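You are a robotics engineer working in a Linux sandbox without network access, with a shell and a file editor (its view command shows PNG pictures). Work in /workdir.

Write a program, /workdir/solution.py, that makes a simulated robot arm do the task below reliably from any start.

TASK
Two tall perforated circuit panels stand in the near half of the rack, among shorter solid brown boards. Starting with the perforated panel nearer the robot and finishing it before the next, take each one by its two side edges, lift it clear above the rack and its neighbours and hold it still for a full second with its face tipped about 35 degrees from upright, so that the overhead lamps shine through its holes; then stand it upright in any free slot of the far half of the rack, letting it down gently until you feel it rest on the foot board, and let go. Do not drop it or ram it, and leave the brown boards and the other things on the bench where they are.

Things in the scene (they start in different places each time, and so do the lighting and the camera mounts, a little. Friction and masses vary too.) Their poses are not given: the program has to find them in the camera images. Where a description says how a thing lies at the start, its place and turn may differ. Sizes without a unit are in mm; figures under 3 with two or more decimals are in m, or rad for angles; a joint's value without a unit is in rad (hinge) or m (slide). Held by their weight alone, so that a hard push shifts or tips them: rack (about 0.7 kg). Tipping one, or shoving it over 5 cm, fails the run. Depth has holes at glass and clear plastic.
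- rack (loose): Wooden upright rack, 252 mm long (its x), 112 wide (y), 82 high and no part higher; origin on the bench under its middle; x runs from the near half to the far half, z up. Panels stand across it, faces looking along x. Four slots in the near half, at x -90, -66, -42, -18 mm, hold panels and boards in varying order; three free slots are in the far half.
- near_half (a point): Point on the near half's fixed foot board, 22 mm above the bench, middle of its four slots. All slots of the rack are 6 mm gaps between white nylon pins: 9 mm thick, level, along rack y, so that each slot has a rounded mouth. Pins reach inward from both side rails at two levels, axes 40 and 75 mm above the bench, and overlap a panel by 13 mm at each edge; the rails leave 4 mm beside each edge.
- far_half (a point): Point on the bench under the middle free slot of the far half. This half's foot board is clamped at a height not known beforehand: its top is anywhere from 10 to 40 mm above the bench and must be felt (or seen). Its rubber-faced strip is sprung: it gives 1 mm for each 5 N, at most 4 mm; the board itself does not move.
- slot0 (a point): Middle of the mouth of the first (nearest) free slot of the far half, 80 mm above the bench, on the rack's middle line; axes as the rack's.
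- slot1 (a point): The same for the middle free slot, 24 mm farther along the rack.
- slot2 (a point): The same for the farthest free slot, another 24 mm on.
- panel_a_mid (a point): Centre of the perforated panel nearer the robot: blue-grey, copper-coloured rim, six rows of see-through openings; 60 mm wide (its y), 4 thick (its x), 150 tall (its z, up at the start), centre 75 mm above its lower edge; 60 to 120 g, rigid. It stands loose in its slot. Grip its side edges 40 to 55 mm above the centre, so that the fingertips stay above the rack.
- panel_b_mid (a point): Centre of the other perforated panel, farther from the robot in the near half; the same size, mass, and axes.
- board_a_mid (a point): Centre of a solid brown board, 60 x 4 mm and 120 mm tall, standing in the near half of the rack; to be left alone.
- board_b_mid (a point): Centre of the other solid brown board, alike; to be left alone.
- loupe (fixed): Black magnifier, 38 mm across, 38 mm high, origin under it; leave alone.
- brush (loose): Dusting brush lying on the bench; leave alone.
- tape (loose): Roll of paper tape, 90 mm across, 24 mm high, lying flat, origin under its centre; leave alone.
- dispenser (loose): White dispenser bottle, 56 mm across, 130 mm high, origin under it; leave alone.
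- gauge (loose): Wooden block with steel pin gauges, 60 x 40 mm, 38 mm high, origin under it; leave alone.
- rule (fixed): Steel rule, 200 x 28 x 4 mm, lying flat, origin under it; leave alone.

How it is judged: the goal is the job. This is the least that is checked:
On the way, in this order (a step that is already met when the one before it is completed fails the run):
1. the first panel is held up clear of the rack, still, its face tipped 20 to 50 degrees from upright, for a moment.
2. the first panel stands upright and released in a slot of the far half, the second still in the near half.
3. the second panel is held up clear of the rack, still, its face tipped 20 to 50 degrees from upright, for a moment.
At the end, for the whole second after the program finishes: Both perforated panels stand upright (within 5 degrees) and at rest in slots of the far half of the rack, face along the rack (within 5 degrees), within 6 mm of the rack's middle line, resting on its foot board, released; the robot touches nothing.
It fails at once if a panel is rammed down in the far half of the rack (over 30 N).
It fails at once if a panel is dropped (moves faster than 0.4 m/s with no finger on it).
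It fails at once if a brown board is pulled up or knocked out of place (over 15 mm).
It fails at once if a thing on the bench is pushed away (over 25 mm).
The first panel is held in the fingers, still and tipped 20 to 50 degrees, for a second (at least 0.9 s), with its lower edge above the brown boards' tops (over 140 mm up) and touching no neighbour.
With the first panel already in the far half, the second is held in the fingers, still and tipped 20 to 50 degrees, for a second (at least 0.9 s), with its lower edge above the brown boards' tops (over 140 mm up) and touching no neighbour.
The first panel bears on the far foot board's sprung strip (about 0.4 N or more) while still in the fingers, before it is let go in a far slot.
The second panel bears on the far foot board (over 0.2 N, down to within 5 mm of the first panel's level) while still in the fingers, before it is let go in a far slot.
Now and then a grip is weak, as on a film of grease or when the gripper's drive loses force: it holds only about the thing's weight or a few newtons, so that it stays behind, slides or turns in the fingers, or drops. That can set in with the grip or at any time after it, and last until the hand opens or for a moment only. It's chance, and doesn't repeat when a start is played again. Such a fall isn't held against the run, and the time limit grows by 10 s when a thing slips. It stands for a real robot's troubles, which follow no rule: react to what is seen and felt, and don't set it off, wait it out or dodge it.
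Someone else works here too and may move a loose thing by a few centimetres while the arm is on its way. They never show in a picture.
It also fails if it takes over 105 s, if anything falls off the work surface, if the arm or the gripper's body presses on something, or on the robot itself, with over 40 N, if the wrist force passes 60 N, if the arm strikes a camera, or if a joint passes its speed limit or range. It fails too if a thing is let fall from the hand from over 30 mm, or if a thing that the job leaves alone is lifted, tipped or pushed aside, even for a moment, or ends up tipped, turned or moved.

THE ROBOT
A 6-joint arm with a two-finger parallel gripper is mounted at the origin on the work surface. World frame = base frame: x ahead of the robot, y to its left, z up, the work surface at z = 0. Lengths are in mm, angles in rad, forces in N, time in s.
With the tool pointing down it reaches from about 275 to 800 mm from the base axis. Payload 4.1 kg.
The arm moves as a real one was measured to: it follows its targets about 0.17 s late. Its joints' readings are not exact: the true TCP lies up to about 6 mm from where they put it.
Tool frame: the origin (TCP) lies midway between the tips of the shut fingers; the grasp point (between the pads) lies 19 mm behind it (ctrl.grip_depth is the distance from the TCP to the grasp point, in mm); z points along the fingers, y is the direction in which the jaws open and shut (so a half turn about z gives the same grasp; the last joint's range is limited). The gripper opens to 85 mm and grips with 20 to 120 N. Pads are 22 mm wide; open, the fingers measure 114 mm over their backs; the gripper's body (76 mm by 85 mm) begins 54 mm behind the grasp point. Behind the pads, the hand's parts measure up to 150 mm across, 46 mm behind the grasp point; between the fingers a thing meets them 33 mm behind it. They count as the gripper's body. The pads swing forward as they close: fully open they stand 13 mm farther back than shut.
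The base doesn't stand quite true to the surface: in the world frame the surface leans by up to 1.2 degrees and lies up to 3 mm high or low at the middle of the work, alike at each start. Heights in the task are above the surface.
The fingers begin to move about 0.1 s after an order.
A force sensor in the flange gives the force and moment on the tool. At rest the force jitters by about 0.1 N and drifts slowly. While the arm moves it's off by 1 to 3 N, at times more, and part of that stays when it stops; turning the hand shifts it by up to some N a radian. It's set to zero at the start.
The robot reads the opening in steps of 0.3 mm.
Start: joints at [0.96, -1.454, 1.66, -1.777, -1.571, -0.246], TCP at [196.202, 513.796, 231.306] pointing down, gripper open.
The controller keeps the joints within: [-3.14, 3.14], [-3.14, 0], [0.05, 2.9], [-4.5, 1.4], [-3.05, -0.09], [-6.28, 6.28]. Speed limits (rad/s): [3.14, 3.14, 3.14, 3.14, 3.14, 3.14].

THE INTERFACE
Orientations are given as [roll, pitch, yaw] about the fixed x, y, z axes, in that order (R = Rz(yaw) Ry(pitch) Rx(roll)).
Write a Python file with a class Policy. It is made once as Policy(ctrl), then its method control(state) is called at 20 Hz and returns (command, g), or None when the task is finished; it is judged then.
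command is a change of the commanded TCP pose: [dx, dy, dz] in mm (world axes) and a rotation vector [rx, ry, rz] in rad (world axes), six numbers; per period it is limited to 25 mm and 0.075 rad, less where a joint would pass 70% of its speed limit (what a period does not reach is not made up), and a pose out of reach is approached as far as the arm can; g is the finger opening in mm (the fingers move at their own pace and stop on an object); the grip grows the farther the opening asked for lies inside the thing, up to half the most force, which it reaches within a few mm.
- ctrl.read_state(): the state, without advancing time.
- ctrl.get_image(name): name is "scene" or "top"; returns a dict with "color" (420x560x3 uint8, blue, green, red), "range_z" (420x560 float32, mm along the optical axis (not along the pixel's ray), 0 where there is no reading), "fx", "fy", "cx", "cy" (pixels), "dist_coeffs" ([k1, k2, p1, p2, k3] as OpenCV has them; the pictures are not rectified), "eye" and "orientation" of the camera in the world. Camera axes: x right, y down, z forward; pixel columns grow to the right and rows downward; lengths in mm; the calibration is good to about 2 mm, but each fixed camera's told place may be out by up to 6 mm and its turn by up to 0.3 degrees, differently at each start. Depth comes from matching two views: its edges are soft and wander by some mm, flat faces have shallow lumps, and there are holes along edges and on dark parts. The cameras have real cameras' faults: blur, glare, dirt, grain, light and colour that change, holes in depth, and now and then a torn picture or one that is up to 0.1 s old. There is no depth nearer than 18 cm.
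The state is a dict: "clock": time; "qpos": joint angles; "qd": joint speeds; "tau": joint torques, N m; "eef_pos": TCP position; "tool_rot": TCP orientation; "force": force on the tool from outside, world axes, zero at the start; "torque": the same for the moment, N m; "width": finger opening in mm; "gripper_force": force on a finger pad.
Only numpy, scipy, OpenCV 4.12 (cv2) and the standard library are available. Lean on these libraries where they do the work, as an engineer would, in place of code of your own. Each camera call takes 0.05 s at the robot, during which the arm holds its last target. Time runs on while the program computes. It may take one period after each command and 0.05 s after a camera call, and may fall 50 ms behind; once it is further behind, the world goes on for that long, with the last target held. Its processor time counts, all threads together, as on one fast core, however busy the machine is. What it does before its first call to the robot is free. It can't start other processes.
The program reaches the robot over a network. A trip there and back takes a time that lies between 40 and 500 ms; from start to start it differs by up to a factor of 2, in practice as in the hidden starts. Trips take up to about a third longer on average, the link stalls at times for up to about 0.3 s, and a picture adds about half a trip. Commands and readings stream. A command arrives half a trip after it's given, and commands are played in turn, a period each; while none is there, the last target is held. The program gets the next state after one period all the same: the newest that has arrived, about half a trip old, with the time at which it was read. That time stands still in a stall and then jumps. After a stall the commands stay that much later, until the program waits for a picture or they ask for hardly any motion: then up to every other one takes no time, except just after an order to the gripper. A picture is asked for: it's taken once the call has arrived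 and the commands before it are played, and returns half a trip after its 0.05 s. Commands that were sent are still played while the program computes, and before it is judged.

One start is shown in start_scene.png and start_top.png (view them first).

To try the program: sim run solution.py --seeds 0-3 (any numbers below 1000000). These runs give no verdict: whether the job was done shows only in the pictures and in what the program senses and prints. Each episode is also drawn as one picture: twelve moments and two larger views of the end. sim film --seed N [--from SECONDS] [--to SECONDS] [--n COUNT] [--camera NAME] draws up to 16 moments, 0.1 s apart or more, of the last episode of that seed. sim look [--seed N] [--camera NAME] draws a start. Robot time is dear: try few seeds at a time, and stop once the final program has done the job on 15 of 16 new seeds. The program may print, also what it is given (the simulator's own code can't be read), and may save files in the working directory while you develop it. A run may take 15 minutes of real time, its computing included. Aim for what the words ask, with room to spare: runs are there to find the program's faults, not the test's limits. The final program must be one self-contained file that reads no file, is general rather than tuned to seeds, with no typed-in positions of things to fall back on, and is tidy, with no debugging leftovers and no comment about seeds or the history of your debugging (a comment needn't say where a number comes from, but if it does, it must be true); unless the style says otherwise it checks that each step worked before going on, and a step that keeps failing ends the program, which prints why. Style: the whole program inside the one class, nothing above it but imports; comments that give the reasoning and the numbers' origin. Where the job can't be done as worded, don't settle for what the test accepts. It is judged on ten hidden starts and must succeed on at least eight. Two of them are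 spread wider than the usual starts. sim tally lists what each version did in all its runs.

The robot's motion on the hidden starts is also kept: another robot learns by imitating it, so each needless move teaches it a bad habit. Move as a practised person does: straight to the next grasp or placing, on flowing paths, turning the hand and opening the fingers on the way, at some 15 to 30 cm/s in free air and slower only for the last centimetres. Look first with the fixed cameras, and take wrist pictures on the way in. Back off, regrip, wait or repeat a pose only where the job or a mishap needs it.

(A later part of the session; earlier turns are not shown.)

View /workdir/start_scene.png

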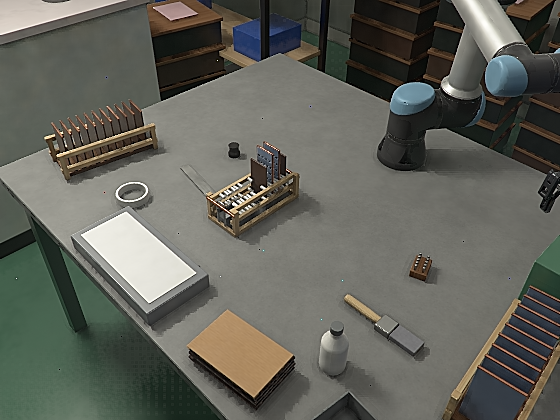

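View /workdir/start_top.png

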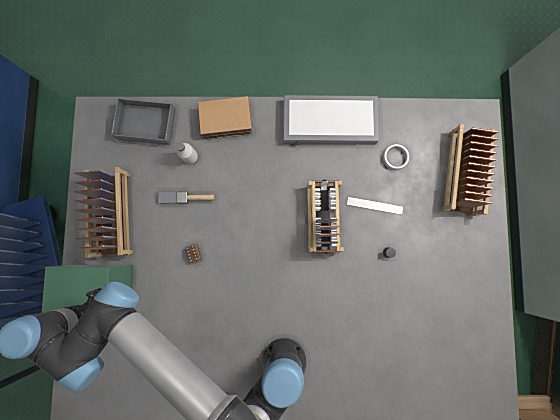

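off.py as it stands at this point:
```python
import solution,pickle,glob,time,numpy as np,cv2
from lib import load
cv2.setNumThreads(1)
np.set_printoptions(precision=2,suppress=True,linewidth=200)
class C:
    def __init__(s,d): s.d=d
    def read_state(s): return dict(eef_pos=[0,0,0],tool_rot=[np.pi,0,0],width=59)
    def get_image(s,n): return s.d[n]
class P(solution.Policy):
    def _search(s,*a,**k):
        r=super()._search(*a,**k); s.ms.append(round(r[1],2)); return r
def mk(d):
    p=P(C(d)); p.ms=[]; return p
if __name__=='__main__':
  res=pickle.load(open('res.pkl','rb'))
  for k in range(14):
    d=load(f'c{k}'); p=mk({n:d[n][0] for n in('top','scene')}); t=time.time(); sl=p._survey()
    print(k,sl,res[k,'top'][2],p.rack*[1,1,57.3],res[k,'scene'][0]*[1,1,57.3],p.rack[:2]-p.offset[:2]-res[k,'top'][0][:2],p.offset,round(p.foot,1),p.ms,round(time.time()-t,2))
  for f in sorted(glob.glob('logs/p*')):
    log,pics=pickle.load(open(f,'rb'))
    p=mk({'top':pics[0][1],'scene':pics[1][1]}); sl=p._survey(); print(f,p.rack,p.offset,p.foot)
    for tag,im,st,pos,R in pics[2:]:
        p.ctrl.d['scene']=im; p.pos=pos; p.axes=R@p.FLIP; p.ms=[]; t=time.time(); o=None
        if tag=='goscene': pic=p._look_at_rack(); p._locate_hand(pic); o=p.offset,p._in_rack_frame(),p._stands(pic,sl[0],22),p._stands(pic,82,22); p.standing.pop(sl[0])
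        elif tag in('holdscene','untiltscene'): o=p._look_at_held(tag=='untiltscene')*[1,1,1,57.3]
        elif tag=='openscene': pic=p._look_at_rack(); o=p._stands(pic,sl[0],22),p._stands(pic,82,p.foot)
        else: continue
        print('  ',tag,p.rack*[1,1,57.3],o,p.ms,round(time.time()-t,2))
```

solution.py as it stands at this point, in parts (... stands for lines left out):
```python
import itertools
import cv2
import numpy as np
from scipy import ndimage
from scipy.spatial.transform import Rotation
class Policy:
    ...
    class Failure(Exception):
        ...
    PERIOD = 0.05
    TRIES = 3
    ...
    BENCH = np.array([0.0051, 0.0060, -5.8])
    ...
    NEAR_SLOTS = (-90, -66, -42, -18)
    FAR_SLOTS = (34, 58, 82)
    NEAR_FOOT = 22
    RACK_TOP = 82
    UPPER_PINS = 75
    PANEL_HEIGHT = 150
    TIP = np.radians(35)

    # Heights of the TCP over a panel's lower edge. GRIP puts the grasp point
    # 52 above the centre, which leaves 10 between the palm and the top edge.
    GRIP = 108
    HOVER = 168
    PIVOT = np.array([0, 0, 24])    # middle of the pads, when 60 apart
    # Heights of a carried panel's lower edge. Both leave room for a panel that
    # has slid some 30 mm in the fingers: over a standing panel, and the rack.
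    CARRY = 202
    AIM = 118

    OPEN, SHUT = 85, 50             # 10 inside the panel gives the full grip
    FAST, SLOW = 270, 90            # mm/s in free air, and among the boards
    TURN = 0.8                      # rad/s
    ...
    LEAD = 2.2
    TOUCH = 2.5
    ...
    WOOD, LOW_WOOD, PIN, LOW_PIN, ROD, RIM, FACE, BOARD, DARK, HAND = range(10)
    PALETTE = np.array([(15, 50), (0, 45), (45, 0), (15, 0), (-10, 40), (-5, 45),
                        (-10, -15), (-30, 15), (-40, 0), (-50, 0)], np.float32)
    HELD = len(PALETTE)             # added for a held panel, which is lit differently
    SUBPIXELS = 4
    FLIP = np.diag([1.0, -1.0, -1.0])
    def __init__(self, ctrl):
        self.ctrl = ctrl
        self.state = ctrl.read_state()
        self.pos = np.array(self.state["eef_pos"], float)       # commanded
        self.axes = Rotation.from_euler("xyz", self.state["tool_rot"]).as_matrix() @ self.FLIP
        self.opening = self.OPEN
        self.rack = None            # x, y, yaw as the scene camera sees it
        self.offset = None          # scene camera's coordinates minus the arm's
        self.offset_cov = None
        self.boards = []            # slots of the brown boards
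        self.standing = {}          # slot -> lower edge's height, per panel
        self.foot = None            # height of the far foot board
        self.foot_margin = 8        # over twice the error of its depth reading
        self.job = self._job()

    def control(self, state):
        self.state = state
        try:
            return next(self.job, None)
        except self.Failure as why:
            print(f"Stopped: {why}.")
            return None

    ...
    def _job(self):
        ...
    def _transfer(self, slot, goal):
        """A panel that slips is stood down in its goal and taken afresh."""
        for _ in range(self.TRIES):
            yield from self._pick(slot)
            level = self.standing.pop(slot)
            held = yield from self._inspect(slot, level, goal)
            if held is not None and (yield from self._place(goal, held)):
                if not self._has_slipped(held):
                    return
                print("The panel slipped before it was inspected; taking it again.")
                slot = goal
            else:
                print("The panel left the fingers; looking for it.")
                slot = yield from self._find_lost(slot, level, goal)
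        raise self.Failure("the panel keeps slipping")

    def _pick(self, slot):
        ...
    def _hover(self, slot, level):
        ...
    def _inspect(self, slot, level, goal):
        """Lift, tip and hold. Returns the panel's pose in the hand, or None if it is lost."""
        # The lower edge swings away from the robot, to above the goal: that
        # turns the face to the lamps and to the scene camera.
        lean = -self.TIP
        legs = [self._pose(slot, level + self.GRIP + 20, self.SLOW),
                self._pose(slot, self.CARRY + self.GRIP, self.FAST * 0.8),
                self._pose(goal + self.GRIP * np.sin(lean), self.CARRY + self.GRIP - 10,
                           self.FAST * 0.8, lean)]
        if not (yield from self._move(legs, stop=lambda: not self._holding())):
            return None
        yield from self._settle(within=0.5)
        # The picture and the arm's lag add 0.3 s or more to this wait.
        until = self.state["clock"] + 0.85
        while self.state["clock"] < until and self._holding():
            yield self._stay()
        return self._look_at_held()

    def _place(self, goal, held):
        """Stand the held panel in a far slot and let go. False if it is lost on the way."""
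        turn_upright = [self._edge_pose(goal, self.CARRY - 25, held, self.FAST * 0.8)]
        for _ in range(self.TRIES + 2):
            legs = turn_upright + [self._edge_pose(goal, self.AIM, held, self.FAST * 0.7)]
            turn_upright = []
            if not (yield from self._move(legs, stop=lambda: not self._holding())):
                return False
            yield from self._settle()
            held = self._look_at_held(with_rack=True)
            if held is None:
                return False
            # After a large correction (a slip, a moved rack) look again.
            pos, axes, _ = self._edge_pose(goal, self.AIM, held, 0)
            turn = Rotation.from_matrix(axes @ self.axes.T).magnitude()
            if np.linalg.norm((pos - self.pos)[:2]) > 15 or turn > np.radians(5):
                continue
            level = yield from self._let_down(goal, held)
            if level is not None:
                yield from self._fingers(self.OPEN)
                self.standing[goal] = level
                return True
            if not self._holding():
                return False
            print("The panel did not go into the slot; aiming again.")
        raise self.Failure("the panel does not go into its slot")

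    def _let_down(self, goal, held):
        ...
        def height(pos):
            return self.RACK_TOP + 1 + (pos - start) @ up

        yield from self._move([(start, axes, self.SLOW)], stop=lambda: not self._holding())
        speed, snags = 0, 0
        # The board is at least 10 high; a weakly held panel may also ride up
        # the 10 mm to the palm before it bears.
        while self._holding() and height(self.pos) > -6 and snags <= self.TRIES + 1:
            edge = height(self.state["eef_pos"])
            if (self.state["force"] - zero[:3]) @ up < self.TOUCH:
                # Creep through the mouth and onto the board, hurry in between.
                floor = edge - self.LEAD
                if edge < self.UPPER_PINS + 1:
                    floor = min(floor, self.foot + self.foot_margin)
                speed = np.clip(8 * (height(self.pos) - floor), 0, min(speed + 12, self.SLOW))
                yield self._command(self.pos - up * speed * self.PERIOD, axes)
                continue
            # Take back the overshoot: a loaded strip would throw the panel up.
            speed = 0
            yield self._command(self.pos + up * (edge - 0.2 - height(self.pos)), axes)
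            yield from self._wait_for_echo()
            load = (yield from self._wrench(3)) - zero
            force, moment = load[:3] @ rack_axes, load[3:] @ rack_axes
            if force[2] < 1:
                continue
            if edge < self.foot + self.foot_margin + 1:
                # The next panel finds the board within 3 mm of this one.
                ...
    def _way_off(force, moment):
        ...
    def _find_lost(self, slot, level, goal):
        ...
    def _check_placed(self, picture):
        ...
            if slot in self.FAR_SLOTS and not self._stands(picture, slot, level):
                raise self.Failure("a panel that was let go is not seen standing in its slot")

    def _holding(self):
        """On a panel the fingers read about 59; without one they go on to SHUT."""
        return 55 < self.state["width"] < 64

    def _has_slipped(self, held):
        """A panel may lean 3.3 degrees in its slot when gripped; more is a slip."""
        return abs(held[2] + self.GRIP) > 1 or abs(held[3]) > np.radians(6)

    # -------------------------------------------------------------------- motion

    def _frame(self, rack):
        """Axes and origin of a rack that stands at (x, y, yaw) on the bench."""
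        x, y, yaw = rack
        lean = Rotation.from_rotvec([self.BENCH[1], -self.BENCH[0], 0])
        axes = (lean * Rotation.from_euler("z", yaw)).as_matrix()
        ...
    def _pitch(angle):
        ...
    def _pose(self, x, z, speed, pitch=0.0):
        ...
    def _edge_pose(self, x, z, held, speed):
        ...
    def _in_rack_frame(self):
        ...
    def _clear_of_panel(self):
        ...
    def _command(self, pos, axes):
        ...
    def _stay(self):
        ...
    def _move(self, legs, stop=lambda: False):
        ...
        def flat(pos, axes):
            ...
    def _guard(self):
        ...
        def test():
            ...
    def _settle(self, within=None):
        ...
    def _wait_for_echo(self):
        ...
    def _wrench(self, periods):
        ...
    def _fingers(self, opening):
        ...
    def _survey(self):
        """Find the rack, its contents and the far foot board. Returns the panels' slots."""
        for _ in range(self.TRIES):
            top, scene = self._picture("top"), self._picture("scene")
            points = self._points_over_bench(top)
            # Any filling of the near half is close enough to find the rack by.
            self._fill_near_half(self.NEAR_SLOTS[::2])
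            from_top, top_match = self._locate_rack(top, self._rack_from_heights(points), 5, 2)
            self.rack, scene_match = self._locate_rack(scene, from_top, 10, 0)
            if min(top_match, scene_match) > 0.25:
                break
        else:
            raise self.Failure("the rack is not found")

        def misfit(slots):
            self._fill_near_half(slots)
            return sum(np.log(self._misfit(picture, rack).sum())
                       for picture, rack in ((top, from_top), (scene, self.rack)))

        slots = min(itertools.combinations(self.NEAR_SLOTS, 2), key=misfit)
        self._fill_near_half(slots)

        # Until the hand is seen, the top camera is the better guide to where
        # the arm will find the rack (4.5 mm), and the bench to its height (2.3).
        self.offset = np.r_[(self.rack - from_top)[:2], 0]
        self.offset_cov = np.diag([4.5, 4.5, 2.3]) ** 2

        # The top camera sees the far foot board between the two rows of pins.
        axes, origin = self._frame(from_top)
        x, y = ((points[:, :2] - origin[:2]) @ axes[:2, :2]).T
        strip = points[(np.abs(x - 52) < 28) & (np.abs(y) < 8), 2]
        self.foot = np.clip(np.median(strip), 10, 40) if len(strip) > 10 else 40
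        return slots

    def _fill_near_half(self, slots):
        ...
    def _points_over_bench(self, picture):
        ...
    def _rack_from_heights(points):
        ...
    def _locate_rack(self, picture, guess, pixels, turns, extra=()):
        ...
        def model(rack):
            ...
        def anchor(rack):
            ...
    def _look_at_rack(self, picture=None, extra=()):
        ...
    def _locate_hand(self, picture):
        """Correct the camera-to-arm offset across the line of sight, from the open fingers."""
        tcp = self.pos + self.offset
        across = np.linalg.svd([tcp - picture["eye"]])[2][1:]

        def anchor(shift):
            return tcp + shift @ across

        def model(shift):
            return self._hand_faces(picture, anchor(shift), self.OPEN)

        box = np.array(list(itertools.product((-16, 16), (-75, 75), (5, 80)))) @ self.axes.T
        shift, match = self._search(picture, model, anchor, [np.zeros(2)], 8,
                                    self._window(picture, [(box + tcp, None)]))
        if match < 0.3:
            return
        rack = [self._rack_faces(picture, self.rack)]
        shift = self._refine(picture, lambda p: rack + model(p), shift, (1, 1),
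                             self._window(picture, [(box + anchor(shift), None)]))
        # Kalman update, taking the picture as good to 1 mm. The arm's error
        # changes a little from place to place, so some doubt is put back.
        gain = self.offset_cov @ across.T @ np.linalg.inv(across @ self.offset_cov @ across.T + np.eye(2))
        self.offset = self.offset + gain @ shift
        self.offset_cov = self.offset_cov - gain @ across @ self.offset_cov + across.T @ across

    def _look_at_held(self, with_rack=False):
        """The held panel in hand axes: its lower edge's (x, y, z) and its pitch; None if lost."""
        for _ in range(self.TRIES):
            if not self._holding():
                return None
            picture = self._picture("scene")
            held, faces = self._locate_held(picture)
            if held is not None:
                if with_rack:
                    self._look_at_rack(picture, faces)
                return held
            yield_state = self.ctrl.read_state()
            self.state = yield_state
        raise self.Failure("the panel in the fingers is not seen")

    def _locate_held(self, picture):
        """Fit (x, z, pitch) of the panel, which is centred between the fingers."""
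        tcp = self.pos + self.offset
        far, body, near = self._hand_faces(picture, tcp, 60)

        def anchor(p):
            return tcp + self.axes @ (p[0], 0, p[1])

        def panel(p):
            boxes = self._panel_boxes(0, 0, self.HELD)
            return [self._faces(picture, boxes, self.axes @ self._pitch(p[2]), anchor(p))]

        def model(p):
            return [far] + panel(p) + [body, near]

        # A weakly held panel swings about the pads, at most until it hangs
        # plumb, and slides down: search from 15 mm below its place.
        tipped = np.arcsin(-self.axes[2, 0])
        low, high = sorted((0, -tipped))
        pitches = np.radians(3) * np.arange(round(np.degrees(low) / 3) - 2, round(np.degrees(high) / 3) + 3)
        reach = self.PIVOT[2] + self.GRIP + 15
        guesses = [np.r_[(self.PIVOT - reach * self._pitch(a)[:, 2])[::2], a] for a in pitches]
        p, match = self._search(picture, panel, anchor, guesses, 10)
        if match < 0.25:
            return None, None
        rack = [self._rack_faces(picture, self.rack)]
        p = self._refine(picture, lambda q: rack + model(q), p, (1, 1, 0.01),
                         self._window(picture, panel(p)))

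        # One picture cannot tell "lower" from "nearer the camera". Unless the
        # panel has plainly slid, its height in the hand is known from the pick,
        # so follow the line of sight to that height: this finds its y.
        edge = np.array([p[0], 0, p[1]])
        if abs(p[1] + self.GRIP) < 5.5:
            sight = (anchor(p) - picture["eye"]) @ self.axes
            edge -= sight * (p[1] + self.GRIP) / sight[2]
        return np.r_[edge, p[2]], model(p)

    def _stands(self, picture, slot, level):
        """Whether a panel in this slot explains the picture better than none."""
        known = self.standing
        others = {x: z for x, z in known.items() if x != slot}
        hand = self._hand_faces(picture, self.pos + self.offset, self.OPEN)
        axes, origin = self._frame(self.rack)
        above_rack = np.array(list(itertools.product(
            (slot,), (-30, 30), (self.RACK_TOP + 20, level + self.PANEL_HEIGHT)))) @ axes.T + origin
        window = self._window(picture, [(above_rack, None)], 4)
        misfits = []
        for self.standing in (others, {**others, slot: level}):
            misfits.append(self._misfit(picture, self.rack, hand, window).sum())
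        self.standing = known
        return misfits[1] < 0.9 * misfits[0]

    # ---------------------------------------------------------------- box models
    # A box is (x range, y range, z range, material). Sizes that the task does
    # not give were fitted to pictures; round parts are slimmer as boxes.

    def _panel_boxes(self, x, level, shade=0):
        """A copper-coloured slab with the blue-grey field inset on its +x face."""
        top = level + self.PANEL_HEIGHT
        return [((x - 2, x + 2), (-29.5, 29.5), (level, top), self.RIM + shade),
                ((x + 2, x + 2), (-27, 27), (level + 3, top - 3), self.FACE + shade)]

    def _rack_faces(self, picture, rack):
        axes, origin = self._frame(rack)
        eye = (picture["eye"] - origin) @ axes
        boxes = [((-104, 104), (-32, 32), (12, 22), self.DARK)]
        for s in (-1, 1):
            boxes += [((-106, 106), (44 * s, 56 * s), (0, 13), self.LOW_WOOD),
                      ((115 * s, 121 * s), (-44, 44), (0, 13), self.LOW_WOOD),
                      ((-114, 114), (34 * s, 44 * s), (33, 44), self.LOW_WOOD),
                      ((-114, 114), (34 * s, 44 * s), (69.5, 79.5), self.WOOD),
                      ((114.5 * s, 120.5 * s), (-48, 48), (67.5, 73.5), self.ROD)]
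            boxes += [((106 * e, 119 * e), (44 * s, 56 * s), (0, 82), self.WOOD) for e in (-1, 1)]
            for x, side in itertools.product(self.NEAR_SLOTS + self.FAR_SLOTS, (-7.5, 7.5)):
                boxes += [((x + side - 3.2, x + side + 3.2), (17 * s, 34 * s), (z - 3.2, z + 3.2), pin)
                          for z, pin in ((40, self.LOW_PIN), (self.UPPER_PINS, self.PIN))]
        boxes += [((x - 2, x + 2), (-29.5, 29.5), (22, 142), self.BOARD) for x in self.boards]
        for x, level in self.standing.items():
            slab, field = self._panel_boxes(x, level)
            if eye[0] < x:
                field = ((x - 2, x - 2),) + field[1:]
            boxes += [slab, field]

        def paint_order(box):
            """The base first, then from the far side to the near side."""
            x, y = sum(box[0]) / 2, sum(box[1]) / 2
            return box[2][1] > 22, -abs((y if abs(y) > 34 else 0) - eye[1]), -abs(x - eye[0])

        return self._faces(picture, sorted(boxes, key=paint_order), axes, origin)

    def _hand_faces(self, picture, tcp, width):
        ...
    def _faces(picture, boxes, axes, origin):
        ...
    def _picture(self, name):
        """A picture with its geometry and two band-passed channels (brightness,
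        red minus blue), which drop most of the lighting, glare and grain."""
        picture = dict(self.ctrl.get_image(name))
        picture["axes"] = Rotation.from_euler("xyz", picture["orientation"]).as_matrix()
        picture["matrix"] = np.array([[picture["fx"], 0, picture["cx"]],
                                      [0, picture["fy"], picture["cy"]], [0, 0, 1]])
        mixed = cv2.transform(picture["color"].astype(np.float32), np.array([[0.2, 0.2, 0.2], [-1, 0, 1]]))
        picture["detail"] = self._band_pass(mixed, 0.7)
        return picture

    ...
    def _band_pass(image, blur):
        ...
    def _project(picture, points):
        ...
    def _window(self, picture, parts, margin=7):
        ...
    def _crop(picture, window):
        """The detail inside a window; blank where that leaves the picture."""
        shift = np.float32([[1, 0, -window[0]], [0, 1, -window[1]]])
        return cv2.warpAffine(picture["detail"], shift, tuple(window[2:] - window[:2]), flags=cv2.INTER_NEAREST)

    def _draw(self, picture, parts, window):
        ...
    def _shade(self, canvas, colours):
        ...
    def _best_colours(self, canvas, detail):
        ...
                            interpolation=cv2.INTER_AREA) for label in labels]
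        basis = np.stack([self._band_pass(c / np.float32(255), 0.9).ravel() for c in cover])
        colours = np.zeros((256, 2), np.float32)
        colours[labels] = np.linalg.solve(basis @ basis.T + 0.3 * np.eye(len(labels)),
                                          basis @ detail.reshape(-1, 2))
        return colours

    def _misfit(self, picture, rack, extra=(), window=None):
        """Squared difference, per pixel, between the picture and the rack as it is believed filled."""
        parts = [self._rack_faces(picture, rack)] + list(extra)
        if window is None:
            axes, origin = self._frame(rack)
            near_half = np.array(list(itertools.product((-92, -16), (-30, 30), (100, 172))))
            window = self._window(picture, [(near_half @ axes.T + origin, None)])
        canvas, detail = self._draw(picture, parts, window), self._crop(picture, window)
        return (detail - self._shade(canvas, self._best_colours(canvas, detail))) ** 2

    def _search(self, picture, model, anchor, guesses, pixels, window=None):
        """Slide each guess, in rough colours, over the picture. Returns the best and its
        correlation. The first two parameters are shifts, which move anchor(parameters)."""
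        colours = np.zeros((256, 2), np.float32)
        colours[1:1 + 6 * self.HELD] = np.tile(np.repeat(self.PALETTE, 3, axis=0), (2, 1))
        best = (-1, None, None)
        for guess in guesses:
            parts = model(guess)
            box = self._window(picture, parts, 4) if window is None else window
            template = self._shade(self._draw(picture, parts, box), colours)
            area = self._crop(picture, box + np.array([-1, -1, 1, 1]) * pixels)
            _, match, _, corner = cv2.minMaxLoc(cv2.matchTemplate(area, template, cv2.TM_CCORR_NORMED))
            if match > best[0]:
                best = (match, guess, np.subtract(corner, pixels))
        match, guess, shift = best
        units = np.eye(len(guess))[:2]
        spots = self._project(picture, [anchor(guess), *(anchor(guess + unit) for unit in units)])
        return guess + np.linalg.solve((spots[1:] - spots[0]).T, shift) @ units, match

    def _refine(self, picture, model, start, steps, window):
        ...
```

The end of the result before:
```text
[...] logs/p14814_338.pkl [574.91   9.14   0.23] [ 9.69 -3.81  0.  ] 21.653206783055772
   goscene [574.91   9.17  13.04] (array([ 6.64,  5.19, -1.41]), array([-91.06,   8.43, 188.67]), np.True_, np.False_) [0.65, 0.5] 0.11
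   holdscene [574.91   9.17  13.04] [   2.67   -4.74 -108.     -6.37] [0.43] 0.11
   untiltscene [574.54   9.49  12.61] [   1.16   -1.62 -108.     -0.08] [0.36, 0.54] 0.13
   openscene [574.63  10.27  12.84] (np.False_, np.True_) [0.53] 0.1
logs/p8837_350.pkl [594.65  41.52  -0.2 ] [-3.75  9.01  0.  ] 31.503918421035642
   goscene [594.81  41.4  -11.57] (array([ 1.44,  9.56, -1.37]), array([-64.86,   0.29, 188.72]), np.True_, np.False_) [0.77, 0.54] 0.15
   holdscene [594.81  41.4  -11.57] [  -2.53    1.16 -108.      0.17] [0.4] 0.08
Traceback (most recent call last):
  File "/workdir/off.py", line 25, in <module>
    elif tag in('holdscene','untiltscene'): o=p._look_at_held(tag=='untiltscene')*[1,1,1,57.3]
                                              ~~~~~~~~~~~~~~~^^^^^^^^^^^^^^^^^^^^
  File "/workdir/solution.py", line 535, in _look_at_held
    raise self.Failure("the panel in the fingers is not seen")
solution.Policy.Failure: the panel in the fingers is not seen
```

```bash
cd /workdir; cat > a6.py <<'E'
from off import *
V=[]
for f in sorted(glob.glob('logs/p*')):
    log,pics=pickle.load(open(f,'rb'))
    for t in('down','close','lift','creep','touch'):
        L=[st for tag,st,_,_ in log if tag==t]; print(t,L[len(L)*2//3]['force'],L[len(L)*2//3]['torque'],L[len(L)*2//3]['width'])
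    p=mk({'top':pics[0][1],'scene':pics[1][1]}); sl=p._survey(); row=[]
    for tag,im,st,pos,R in pics[2:]:
        p.ctrl.d['scene']=im; p.pos=pos; p.axes=R@p.FLIP
        if tag=='goscene': pic=p._look_at_rack(); p._locate_hand(pic);p.standing.pop(sl[0])
        if tag in('holdscene','untiltscene'):
            pic=p._picture('scene'); tcp=p.pos+p.offset
            parts=[p._faces(pic,p._panel_boxes(0,-108,10),p.axes,tcp)]
            w=p._window(pic,parts); w=np.r_[(w[:2]+w[2:])//2-[35,45],(w[:2]+w[2:])//2+[35,45]]
            a=cv2.resize(im['color'][w[1]:w[3],w[0]:w[2]],None,fx=4,fy=4,interpolation=cv2.INTER_CUBIC)
            cv2.drawContours(a,cv2.findContours(p._draw(pic,parts,w),cv2.RETR_LIST,cv2.CHAIN_APPROX_NONE)[0],-1,(0,255,0))
            d=cv2.resize(p._crop(pic,w),None,fx=4,fy=4,interpolation=cv2.INTER_CUBIC)
            row+=[a]+[cv2.cvtColor(np.uint8(np.clip(128+3*d[...,i],0,255)),cv2.COLOR_GRAY2BGR) for i in(0,1)]
    V.append(np.hstack(row))
cv2.imwrite('pics/v.png',np.vstack(V))
E
python3 a6.py
```

View /workdir/pics/v.png

```text
down [ 5.8  -8.59 -0.27] [-0.32 -0.19 -0.09] 84.86399999999999
close [ 7.42 -7.07  5.31] [-0.01 -0.15 -0.09] 58.656
lift [ 6.59 -7.88 -0.85] [-0.3  -0.22 -0.11] 58.656
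creep [ 6.   -8.73 -0.65] [-0.3  -0.22 -0.09] 58.656
touch [ 4.09 -7.52 13.96] [-0.01  0.34 -0.08] 58.656
down [-6.35 -0.81  0.65] [-0.03  0.02 -0.02] 84.86399999999999
close [-4.24 -2.42  9.99] [-0.59 -0.01 -0.01] 59.28
lift [-6.04 -0.45 -1.58] [-0.01  0.06 -0.01] 59.28
creep [-5.13 -0.35 -0.19] [-0.07 -0.   -0.01] 59.28
touch [-4.34 -2.72 10.58] [-0.34  0.07 -0.02] 59.28
down [-3.16 -1.09  0.7 ] [-0.02 -0.02 -0.02] 84.86399999999999
close [-3.12 -2.06  4.95] [ 0.06  0.25 -0.02] 58.656
lift [-1.95 -2.26 -0.2 ] [-0.01  0.   -0.02] 58.656
creep [-2.32 -1.37 -0.17] [-0.01 -0.   -0.02] 58.656
touch [-3.96 -2.12 11.52] [ 0.04  0.58 -0.03] 58.656
```

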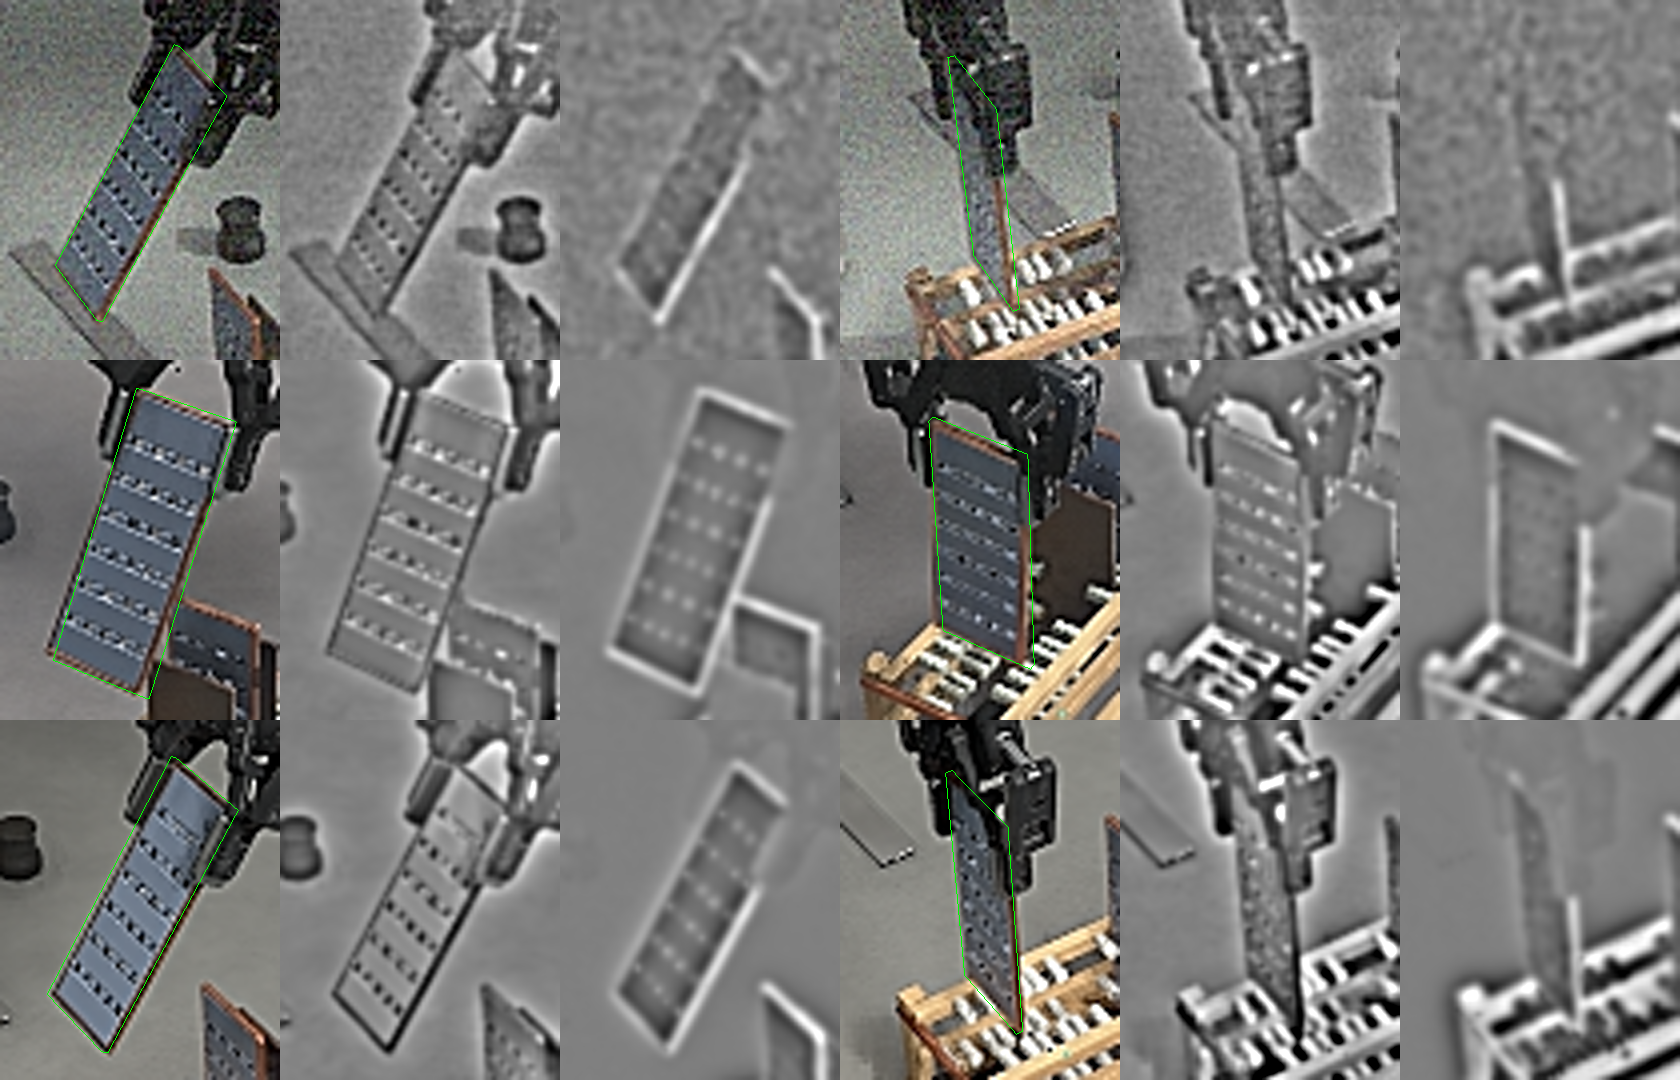

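```bash
cd /workdir; cat > ed1.py <<'E'
import re
s=open('solution.py').read()
a=s.index('    def _look_at_held'); b=s.index('    def _stands')
s=s[:a]+'''    def _look_at_held(self, with_rack=False):
        """Update the panel's pose in the hand. False if it is no longer there."""
        for _ in range(2):
            picture = self._picture("scene")
            self.state = self.ctrl.read_state()
            if not self._holding():
                return False
            edge, pitch, faces = self._locate_held(picture)
            # A picture fixes the lower edge only across the line of sight. Were
            # the grip firm, the edge would be where the slot held it at the pick:
            # within 1 in x, 2 in y and closer still in z.
            across = self._across(picture, self.pos + self.offset + self.axes @ edge) @ self.axes
            surprise = across @ (edge - self.FIRM)
            slipped = self.slipped or np.linalg.norm(surprise) > 6
            if slipped == self.slipped:     # a new slip needs a second picture
                break
        self.slipped = slipped
        doubt = np.diag((15, 2, 15) if slipped else (1.5, 2, 0.3)) ** 2
        self.edge = self.FIRM + self._gain(doubt, across) @ surprise
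        self.pitch = pitch if slipped else 0.0
        if with_rack:
            self._look_at_rack(picture, faces)
        return True

    def _locate_held(self, picture):
        """The held panel's lower edge and pitch in hand axes, and the faces of hand and panel."""
        tcp = self.pos + self.offset
        far, body, near = self._hand_faces(picture, tcp, 60)
        rack = self._rack_faces(picture, self.rack)

        def anchor(p):
            return tcp + self.axes @ (p[0], 0, p[1])

        def panel(p):
            boxes = self._panel_boxes(0, 0, self.HELD)
            return [self._faces(picture, boxes, self.axes @ self._pitch(p[2]), anchor(p))]

        def model(p):
            return [rack, far, *panel(p), body, near]

        def fit(p):
            return self._refine(picture, model, p, (1, 1, 0.01), self._window(picture, panel(p)))

        best = fit(np.r_[self.edge[::2], self.pitch])

        # A weakly held panel swings about the pads, as far as hanging plumb,
        # and slides down. Search for that in what rack and hand leave unexplained.
        ends = np.degrees([0, self.pitch, np.arcsin(self.axes[2, 0])])
        reach = self.PIVOT[2] + self.GRIP + 15
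        guesses = [np.r_[(self.PIVOT - reach * self._pitch(a)[:, 2])[::2], a]
                   for a in np.radians(np.arange(ends.min() - 9, ends.max() + 10, 3))]
        window = self._window(picture, panel(guesses[0]) + panel(guesses[-1]), 14)
        rest = self._unexplained(picture, [rack, far, body, near], window)
        found, _ = self._search({**picture, "detail": rest, "corner": window[:2]}, panel, anchor, guesses, 9)
        if np.linalg.norm((found - best) * (1, 1, 100)) > 5:
            found = fit(found)
            window = self._window(picture, panel(best) + panel(found), 3)
            if self._misfit(picture, model(found), window) < 0.97 * self._misfit(picture, model(best), window):
                best = found
        return np.array([best[0], 0, best[1]]), best[2], model(best)[1:]

    @staticmethod
    def _across(picture, point):
        """Two unit vectors square to the line of sight."""
        return np.linalg.svd([point - picture["eye"]])[2][1:]

    @staticmethod
    def _gain(doubt, across):
        """Kalman gain for a position seen to 1 mm across the line of sight."""
        return doubt @ across.T @ np.linalg.inv(across @ doubt @ across.T + np.eye(2))

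'''+s[b:]
a=s.index('    def _stands'); b=s.index('    # ---------------------------------------------------------------- box models')
s=s[:a]+'''    def _stands(self, picture, slot, level):
        """Whether a panel in this slot explains the picture better than none."""
        others = {x: z for x, z in self.standing.items() if x != slot}
        hand = self._hand_faces(picture, self.pos + self.offset, self.OPEN)
        window = self._rack_window(picture, self.rack, (slot,), level + self.PANEL_HEIGHT)
        without, with_it = (self._misfit(picture, [self._rack_faces(picture, self.rack, panels), *hand], window)
                            for panels in (others, {**others, slot: level}))
        return with_it < 0.9 * without

    def _rack_window(self, picture, rack, slots, top):
        """Pixel box around what stands out of these slots."""
        axes, origin = self._frame(rack)
        corners = np.array(list(itertools.product(slots, (-30, 30), (self.RACK_TOP + 20, top))))
        return self._window(picture, [(corners @ axes.T + origin, None)], 4)

'''+s[b:]
a=s.index('    def _misfit'); b=s.index('    def _search')
s=s[:a]+'''    def _unexplained(self, picture, parts, window):
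        canvas, detail = self._draw(picture, parts, window), self._crop(picture, window)
        return detail - self._shade(canvas, self._best_colours(canvas, detail))

    def _misfit(self, picture, parts, window):
        return np.sum(self._unexplained(picture, parts, window) ** 2)

'''+s[b:]
def R(a,b,n=1):
    global s
    assert s.count(a)>=1,a
    s=s.replace(a,b)
R('''sum(np.log(self._misfit(picture, rack).sum())
''','''sum(np.log(self._misfit(picture, [self._rack_faces(picture, rack)],
                                           self._rack_window(picture, rack, self.NEAR_SLOTS, 172)))
''')
R('def _rack_faces(self, picture, rack):','def _rack_faces(self, picture, rack, standing=None):')
R('for x, level in self.standing.items():\n            slab','for x, level in (self.standing if standing is None else standing).items():\n            slab')
R('''shift = np.float32([[1, 0, -window[0]], [0, 1, -window[1]]])''','''shift = np.c_[np.eye(2), picture["corner"] - window[:2]]''')
R('''picture["detail"] = self._band_pass(mixed, 0.7)''','''picture["detail"], picture["corner"] = self._band_pass(mixed, 0.7), np.zeros(2)''')
R('(-27, 27), (level + 3, top - 3)','(-27.5, 27.5), (level + 2, top - 2)')
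R('across = np.linalg.svd([tcp - picture["eye"]])[2][1:]','across = self._across(picture, tcp)')
R('''        # Kalman update, taking the picture as good to 1 mm. The arm's error
        # changes a little from place to place, so some doubt is put back.
        gain = self.offset_cov @ across.T @ np.linalg.inv(across @ self.offset_cov @ across.T + np.eye(2))
''','''        # The arm's error changes a little from place to place, so some doubt is put back.
        gain = self._gain(self.offset_cov, across)
''')
R('''    HOVER = 168
''','''    HOVER = 168
    FIRM = np.array([0, 0, -GRIP])  # a firmly held panel's lower edge, in hand axes
''')
R('''        self.job = self._job()''','''        self.edge = self.FIRM       # the held panel's lower edge, in hand axes,
        self.pitch = 0.0            # its turn about the jaw axis,
        self.slipped = False        # and whether it has moved since it was gripped
        self.job = self._job()''')
R('''            held = yield from self._inspect(slot, level, goal)
            if held is not None and (yield from self._place(goal, held)):
                if not self._has_slipped(held):
                    return
''','''            self.edge, self.pitch, self.slipped = self.FIRM, 0.0, False
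            in_hand = yield from self._inspect(slot, level, goal)
            inspected = not self.slipped
            if in_hand and (yield from self._place(goal)):
                if inspected:
                    return
''')
R("Returns the panel's pose in the hand, or None if it is lost.","False if the panel is lost on the way.")
R('''            return None
        yield from self._settle(within=0.5)''','''            return False
        yield from self._settle(within=0.5)''')
R('''            held = self._look_at_held(with_rack=True)
            if held is None:
''','''            if not self._look_at_held(with_rack=True):
''')
R(', held, ',', ');R('goal, held)','goal)')
R('self._has_slipped(held)','self.slipped');R('-held[3]','-self.pitch');R('held[:3]','self.edge')
a=s.index('    def _has_slipped'); b=s.index('    # -------------------------------------------------------------------- motion')
s=s[:a]+s[b:]
open('solution.py','w').write(s)
E
python3 ed1.py
python3 - <<'E'
s=open('/workdir/off.py').read()
s=s.replace("o=p._look_at_held(tag=='untiltscene')*[1,1,1,57.3]","p._look_at_held(tag=='untiltscene'); o=p.edge,p.pitch*57.3,p.slipped")
s=s.replace("def mk","    def _locate_held(s,*a):\n        r=super()._locate_held(*a); s.ms.append((r[0],round(r[1]*57.3,1))); return r\ndef mk")
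open('/workdir/off.py','w').write(s)
E
OMP_NUM_THREADS=1 python3 off.py | cut -c1-200
cat > wrap.py <<'E'

import pickle, time, os
_Base=Policy
class _Ctl:
    def __init__(s,c,o): s.c=c; s.o=o
    def read_state(s): return s.c.read_state()
    def get_image(s,n):
        im=s.c.get_image(n); o=s.o
        o.pics.append(dict(name=n,im=im,t=o.state['clock'],tag=o.tag,vars={k:(v.copy() if hasattr(v,'copy') else v) for k,v in o.__dict__.items() if k in('pos','axes','rack','offset','offset_cov','boards','standing','foot','edge','pitch','slipped')})); return im
class Policy(_Base):
    def __init__(s,c):
        np.set_printoptions(precision=1,suppress=True,linewidth=200)
        s.log=[];s.pics=[];s.tag='';s.ms=[]; super().__init__(_Ctl(c,s))
    def say(s,*a): print(f"{s.state['clock']:.1f}",*a,s.ms); s.ms=[]
    def control(s,st):
        s.log.append((s.tag,st,s.pos.copy(),s.opening))
        try: r=super().control(st)
        except Exception:
            import traceback; print(traceback.format_exc()); r=None
        if r is None:
            n=f"{s.pics[0]['im']['eye'][0]*100:.0f}"; print('log',n); pickle.dump((s.log,s.pics),open(f'/workdir/logs/r{n}.pkl','wb'))
        return r
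    def _search(s,*a,**k):
        r=super()._search(*a,**k); s.ms.append(round(r[1],2)); return r
    def _survey(s):
        r=super()._survey(); s.say('survey',r,s.rack*[1,1,57.3],s.offset,round(s.foot,1)); return r
    def _locate_hand(s,p):
        super()._locate_hand(p); s.say('hand',s.rack*[1,1,57.3],s.offset,s._in_rack_frame())
    def _locate_held(s,p):
        r=super()._locate_held(p); s.ms.append(f'{r[0][::2]} {r[1]*57.3:.1f}'); return r
    def _look_at_held(s,with_rack=False):
        r=super()._look_at_held(with_rack); s.say('held',r,s.edge,round(s.pitch*57.3,1),s.slipped,s.rack*[1,1,57.3] if with_rack else ''); return r
    def _way_off(s,f,m):
        r=super()._way_off(f,m); s.say('SNAG',f,m*1000,r); return r
    def _let_down(s,g):
        s.tag='down'; n=len(s.log); r=yield from super()._let_down(g); s.tag='after'
        F=np.array([l[1]['force'] for l in s.log[n:]]); F-=F[0]
        s.say('down',r and round(r,1),'peak',abs(F).max(0),'end',F[-1]); return r
    def _pick(s,x):
        s.tag='pick'; yield from super()._pick(x); s.tag='insp'; s.say('grip',round(s.state['width'],1),round(s.state['gripper_force']),s.state['force']-s.log[-15][1]['force'])
    def _stands(s,*a):
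        s.mf=[]; r=super()._stands(*a); s.ms.append(f'stands{a[1]}:{s.mf[1]/s.mf[0]:.2f}'); return r
    mf=[]
    def _misfit(s,*a):
        r=super()._misfit(*a); s.mf.append(r); return r
    def _job(s):
        try: yield from super()._job()
        finally: s.say('end')
E
cat solution.py wrap.py > dev.py; sim run dev.py --seeds 1-4
```

```text
0 (-90, -42) (0, 2) [574.98   9.17  13.03] [570.64   4.57  12.94] [1.34 0.06] [ 9.78 -3.75  0.  ] 21.6 [0.77, 0.67] 0.37
1 (-66, -18) (1, 3) [ 592.99 -100.75  -13.91] [596.2  -95.63 -14.06] [ 3.63 -0.99] [-16.07  -3.6    0.  ] 27.1 [0.64, 0.66] 0.36
2 (-66, -18) (1, 3) [594.7   41.5  -11.54] [585.22  31.61 -12.09] [0.47 0.34] [-3.75  8.98  0.  ] 32.4 [0.73, 0.71] 0.34
3 (-66, -18) (1, 3) [550.44 -14.44  -6.  ] [549.89 -15.7   -6.02] [-0.94 -0.17] [ 0.57 -4.83  0.  ] 23.8 [0.69, 0.65] 0.33
4 (-66, -42) (1, 2) [ 611.57 -129.47    2.43] [ 611.49 -130.68    2.54] [ 0.74 -0.14] [1.6  4.77 0.  ] 29.1 [0.74, 0.74] 0.33
5 (-90, -42) (0, 2) [592.24 -67.4  -12.06] [592.26 -66.91 -12.12] [-0.83  0.4 ] [ 1.89 -1.55  0.  ] 34.9 [0.77, 0.63] 0.3
6 (-66, -18) (1, 3) [521.93  27.64  -3.47] [522.48  27.7   -3.55] [ 1.36 -0.05] [5.74 1.31 0.  ] 18.6 [0.68, 0.55] 0.32
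7 (-90, -18) (0, 3) [582.5  181.02  -7.88] [583.13 182.17  -7.94] [-1.52 -0.94] [-3.09  3.7   0.  ] 35.3 [0.66, 0.63] 0.33
8 (-66, -18) (1, 3) [601.54 164.47   8.17] [599.   161.79   8.07] [0.97 0.07] [3.83 2.39 0.  ] 27.2 [0.69, 0.29] 0.35
9 (-66, -42) (1, 2) [ 510.28 -109.35    8.02] [ 505.34 -115.15    7.86] [ 0.9  -0.23] [-6.85  4.96  0.  ] 30.6 [0.69, 0.65] 0.36
10 (-90, -18) (1, 3) [589.49 -46.01 -10.36] [584.33 -53.53 -10.4 ] [ 1.18 -0.52] [0.12 6.99 0.  ] 30.1 [0.72, 0.67] 0.32
11 (-90, -42) (0, 2) [525.4   30.44  -9.21] [523.05  27.15  -9.47] [ 0.31 -0.16] [ 2.93 -0.39  0.  ] 34.7 [0.8, 0.64] 0.36
12 (-90, -42) (0, 2) [547.1   93.38 -13.51] [548.66  94.63 -13.53] [-0.35 -0.31] [ 4.29 -3.64  0.  ] 24.4 [0.67, 0.53] 0.35
13 (-90, -42) (0, 2) [552.13 -15.4   -7.02] [552.54 -15.98  -6.9 ] [1.12 0.14] [-7.85 -1.79  0.  ] 14.4 [0.82, 0.77] 0.31
logs/p12616_356.pkl [593.43 -99.82  -0.24] [-12.91  -3.58   0.  ] 28.89771780961197
   goscene [593.43 -99.82 -13.96] (array([-10.77,  -3.28,  -0.57]), array([-67.69,  -0.05, 189.66]), np.True_, np.False_) [0.74, 0.45] 0.09
   holdscene [593.43 -99.82 -13.96] (array([   0.59,    0.03, -108.04]), 0.0, np.False_) [0.45, (array([   0.82,    0.  , -108.5 ]), np.float64(-0.1))] 0.09
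   untiltscene [593.48 -99.87 -13.93] (array([   1.65,   -1.31, -107.99]), 0.0, np.False_) [0.34, (array([   2.96,    0.  , -106.4 ]), np.float64(-0.0)), 0.72] 0.18
   openscene [593.49 -99.93 -13.88] (np.False_, np.True_) [0.7] 0.07
logs/p14814_338.pkl [574.97   9.15   0.23] [ 9.75 -3.8   0.  ] 21.653206783055772
   goscene [574.98   9.17  13.04] (array([ 6.64,  5.15, -1.38]), array([-91.13,   8.41, 188.7 ]), np.True_, np.False_) [0.64, 0.51] 0.09
   holdscene [574.98   9.17  13.04] (array([   1.14,   -3.71, -108.01]), 0.0, np.False_) [0.45, (array([  10.51,    0.  , -106.43]), np.float64(-5.6))] 0.16
   untiltscene [574.63   9.55  12.63] (array([   0.89,   -0.58, -108.02]), 0.0, np.False_) [0.38, (array([   2.26,    0.  , -107.1 ]), np.float64(0.2)), 0.54] 0.12
   openscene [574.58  10.22  12.84] (np.False_, np.True_) [0.53] 0.09
logs/p8837_350.pkl [594.64  41.51  -0.2 ] [-3.76  9.02  0.  ] 31.503918421035642
   goscene [594.82  41.39 -11.58] (array([ 1.44,  9.58, -1.37]), array([-64.87,   0.32, 188.72]), np.True_, np.False_) [0.77, 0.54] 0.14
   holdscene [594.82  41.39 -11.58] (array([  -1.33,    1.79, -107.98]), 0.0, np.False_) [0.46, (array([  -4.09,    0.  , -108.78]), np.float64(0.5))] 0.13
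   untiltscene [594.95  41.28 -11.54] (array([  -1.14,   -0.43, -107.97]), 0.0, np.False_) [0.31, (array([  -1.36,    0.  , -107.04]), np.float64(0.1)), 0.75] 0.12
   openscene [594.93  41.14 -11.49] (np.False_, np.True_) [0.74] 0.09
seed 1: ran (42.54 s, 0.26 s of it while the program computed)
  peaks (forces smoothed over 0.04 s; joint_speed as a share of its limit): {'wrist_N': 5.96, 'joint_speed': 0.33}
  printed:
    0.0 survey (-90, -42) [575.    9.1  13. ] [ 9.8 -3.8  0. ] 21.7 [0.77, 0.67]
    3.8 hand [575.    9.2  13. ] [ 6.5  6.  -1.6] [-91.   10.3 188.4] [0.64, 0.52]
    5.0 hand [575.    9.2  13. ] [ 6.9  6.  -1.7] [-89.7  -0.1 189.8] [0.64, 0.52]
    7.5 grip 58.7 63 [-1.2 -0.8  6.2] []
    11.7 held True [  -0.2    0.7 -108. ] 0.0 False  [0.49, '[  -1.9 -108.4] 0.3']
    14.0 held True [   0.2    1.1 -108. ] 0.0 False [574.    8.   13.1] [0.4, '[  -1.4 -110.4] 0.6', 0.58]
    21.4 down 23.4 peak [2.  2.  5.7] end [ 0.8 -0.6  2.6] []
    23.4 hand [575.4   9.   13. ] [ 7.2  5.9 -1.9] [-43.3  -0.9 189.9] [0.62, 0.51]
    26.1 grip 58.7 63 [ 0.4 -1.3  5.3] ['stands82:0.67']
    30.0 held True [  -0.3    0.6 -108. ] 0.0 False  [0.52, '[  -1.9 -108. ] 0.4']
    32.3 held True [   0.4    1.  -108. ] 0.0 False [575.3   9.1  12.9] [0.45, '[  -1.3 -110.4] 0.4', 0.58]
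    39.1 down 22.5 peak [1.4 1.2 7.2] end [0.4 0.7 4.3] []
    Both panels are inspected and stand in the far half.
    40.7 end [0.62, 'stands82:0.64', 'stands34:0.53']
    log 33830
seed 2: ran (38.86 s, 0.25 s of it while the program computed)
  peaks (forces smoothed over 0.04 s; joint_speed as a share of its limit): {'wrist_N': 5.32, 'joint_speed': 0.37}
  printed:
    0.0 survey (-66, -18) [594.6  41.5 -11.6] [-3.8  9.   0. ] 31.5 [0.73, 0.71]
    3.5 hand [594.8  41.4 -11.6] [ 0.8 10.  -1.3] [-61.9   2.  188.7] [0.77, 0.56]
    5.9 grip 58.7 63 [-1.4  0.3  5.6] []
    9.8 held True [  -0.2    1.9 -108.1] 0.0 False  [0.47, '[  -2.6 -109.9] 0.3']
    12.0 held True [   0.1    0.  -108. ] 0.0 False [594.9  41.3 -11.5] [0.35, '[   0.1 -108. ] -0.1', 0.76]
    19.0 down 31.7 peak [1.8 1.4 5. ] end [-1.4  1.3  2.3] []
    21.0 hand [595.   41.2 -11.5] [ 2.   9.6 -1.4] [-16.8  -0.1 189.9] [0.77, 0.52]
    23.3 grip 58.7 63 [-0.6  0.9  5.3] ['stands82:0.38']
    27.0 held True [  -0.2    1.3 -108. ] 0.0 False  [0.49, '[  -2.  -109.3] 0.0']
    29.2 held True [  -0.3   -0.8 -108. ] 0.0 False [595.   41.1 -11.4] [0.37, '[   0.1 -106.7] -0.1', 0.76]
    35.6 down 30.8 peak [0.9 1.7 6.1] end [-0.1 -0.   3. ] []
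    Both panels are inspected and stand in the far half.
    37.1 end [0.76, 'stands82:0.32', 'stands34:0.44']
    log 34971
seed 3: ran (50.97 s, 0.37 s of it while the program computed)
  peaks (forces smoothed over 0.04 s; joint_speed as a share of its limit): {'wrist_N': 6.31, 'joint_speed': 0.34}
  printed:
    0.0 survey (-66, -42) [ 611.6 -129.5    2.4] [1.6 4.8 0. ] 29.0 [0.74, 0.75]
    4.4 hand [ 611.8 -129.5    2.4] [2.5 3.4 0.2] [-65.4  -1.5 190.2] [0.8, 0.5]
    7.2 grip 58.7 63 [-0.2  0.5  3.7] []
    11.4 held True [  -0.8    1.  -108. ] 0.0 False  [0.47, '[  -2.6 -107.9] 0.6']
    14.3 held True [  -9.2    0.2 -109.7] 3.6 True [ 612.  -129.5    2.5] [0.34, '[  -9.4 -109.9] 3.6', 0.34, '[  -9.3 -109.9] 3.6', 0.77]
    22.6 down 29.0 peak [1.1 1.5 4.8] end [-0.  -0.1  1.6] []
    24.7 hand [ 612.  -129.5    2.5] [3.4 2.8 0.2] [-41.   -0.6 190. ] [0.8, 0.46]
    27.5 grip 58.7 63 [-1.2  0.3  4. ] ['stands82:0.34']
    The panel left the fingers; looking for it.
    30.4 hand [ 612.  -129.5    2.5] [3.2 2.6 0.5] [-42.3  -0.2 190.3] [0.76, 'stands-42:0.52', 0.8, 0.46]
    33.1 grip 58.7 64 [-0.2  0.2  4.1] ['stands82:0.34']
    37.1 held True [  -1.1    0.6 -107.9] 0.0 False  [0.48, '[  -2.5 -106.8] 0.1']
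    39.5 held True [  -0.3   -0.4 -108. ] 0.0 False [ 612.  -129.5    2.5] [0.39, '[  -0.  -107.3] -0.2', 0.78]
    47.4 down 29.8 peak [1.3 1.4 7.2] end [-0.4 -0.4  2.6] []
    Both panels are inspected and stand in the far half.
    49.0 end [0.8, 'stands82:0.39', 'stands34:0.37']
    log 36274
seed 4: ran (44.2 s, 0.38 s of it while the program computed)
  peaks (forces smoothed over 0.04 s; joint_speed as a share of its limit): {'wrist_N': 6.48, 'joint_speed': 0.37}
  printed:
    0.0 survey (-90, -42) [592.2 -67.4 -12.1] [ 1.9 -1.5  0. ] 40 [0.77, 0.63]
    4.0 hand [592.4 -67.3 -12.1] [-3.6 -1.   1.2] [-95.6  -0.8 191.2] [0.6, 0.61]
    6.9 grip 58.7 63 [-0.9 -1.1  5. ] []
    11.2 held True [  -0.7    0.3 -108. ] 0.0 False  [0.35, '[  -1.3 -107.7] 0.1']
    13.6 held True [   0.4   -0.1 -108. ] 0.0 False [592.4 -67.4 -12. ] [0.31, '[   0.7 -108. ] 0.1', 0.58]
    21.8 down 39.3 peak [1.5 1.7 6.1] end [-1.   0.1  3.7] []
    23.9 hand [592.4 -67.4 -11.9] [-2.7 -1.3  1.1] [-41.2  -0.2 190. ] [0.61, 0.52]
    26.6 grip 58.7 63 [-0.1  0.4  3.7] ['stands82:0.29']
    30.7 held True [  -1.2   -0.6 -107.9] 0.0 False  [0.38, '[  -1.1 -106. ] 0.5']
    33.1 held True [   0.2   -1.1 -108. ] 0.0 False [592.5 -67.4 -11.9] [0.33, '[   0.9 -106.4] 0.3', 0.59]
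    40.5 down 38.3 peak [1.5 1.2 7.4] end [-0.3 -0.2  3.4] []
    Both panels are inspected and stand in the far half.
    42.2 end [0.62, 'stands82:0.32', 'stands34:0.25']
    log 33934
seed 1 drawn, picture: /workdir/pics/film_21_1.png
seed 2 drawn, picture: /workdir/pics/film_21_2.png
seed 3 drawn, picture: /workdir/pics/film_21_3.png
seed 4 drawn, picture: /workdir/pics/film_21_4.png
4 run
```

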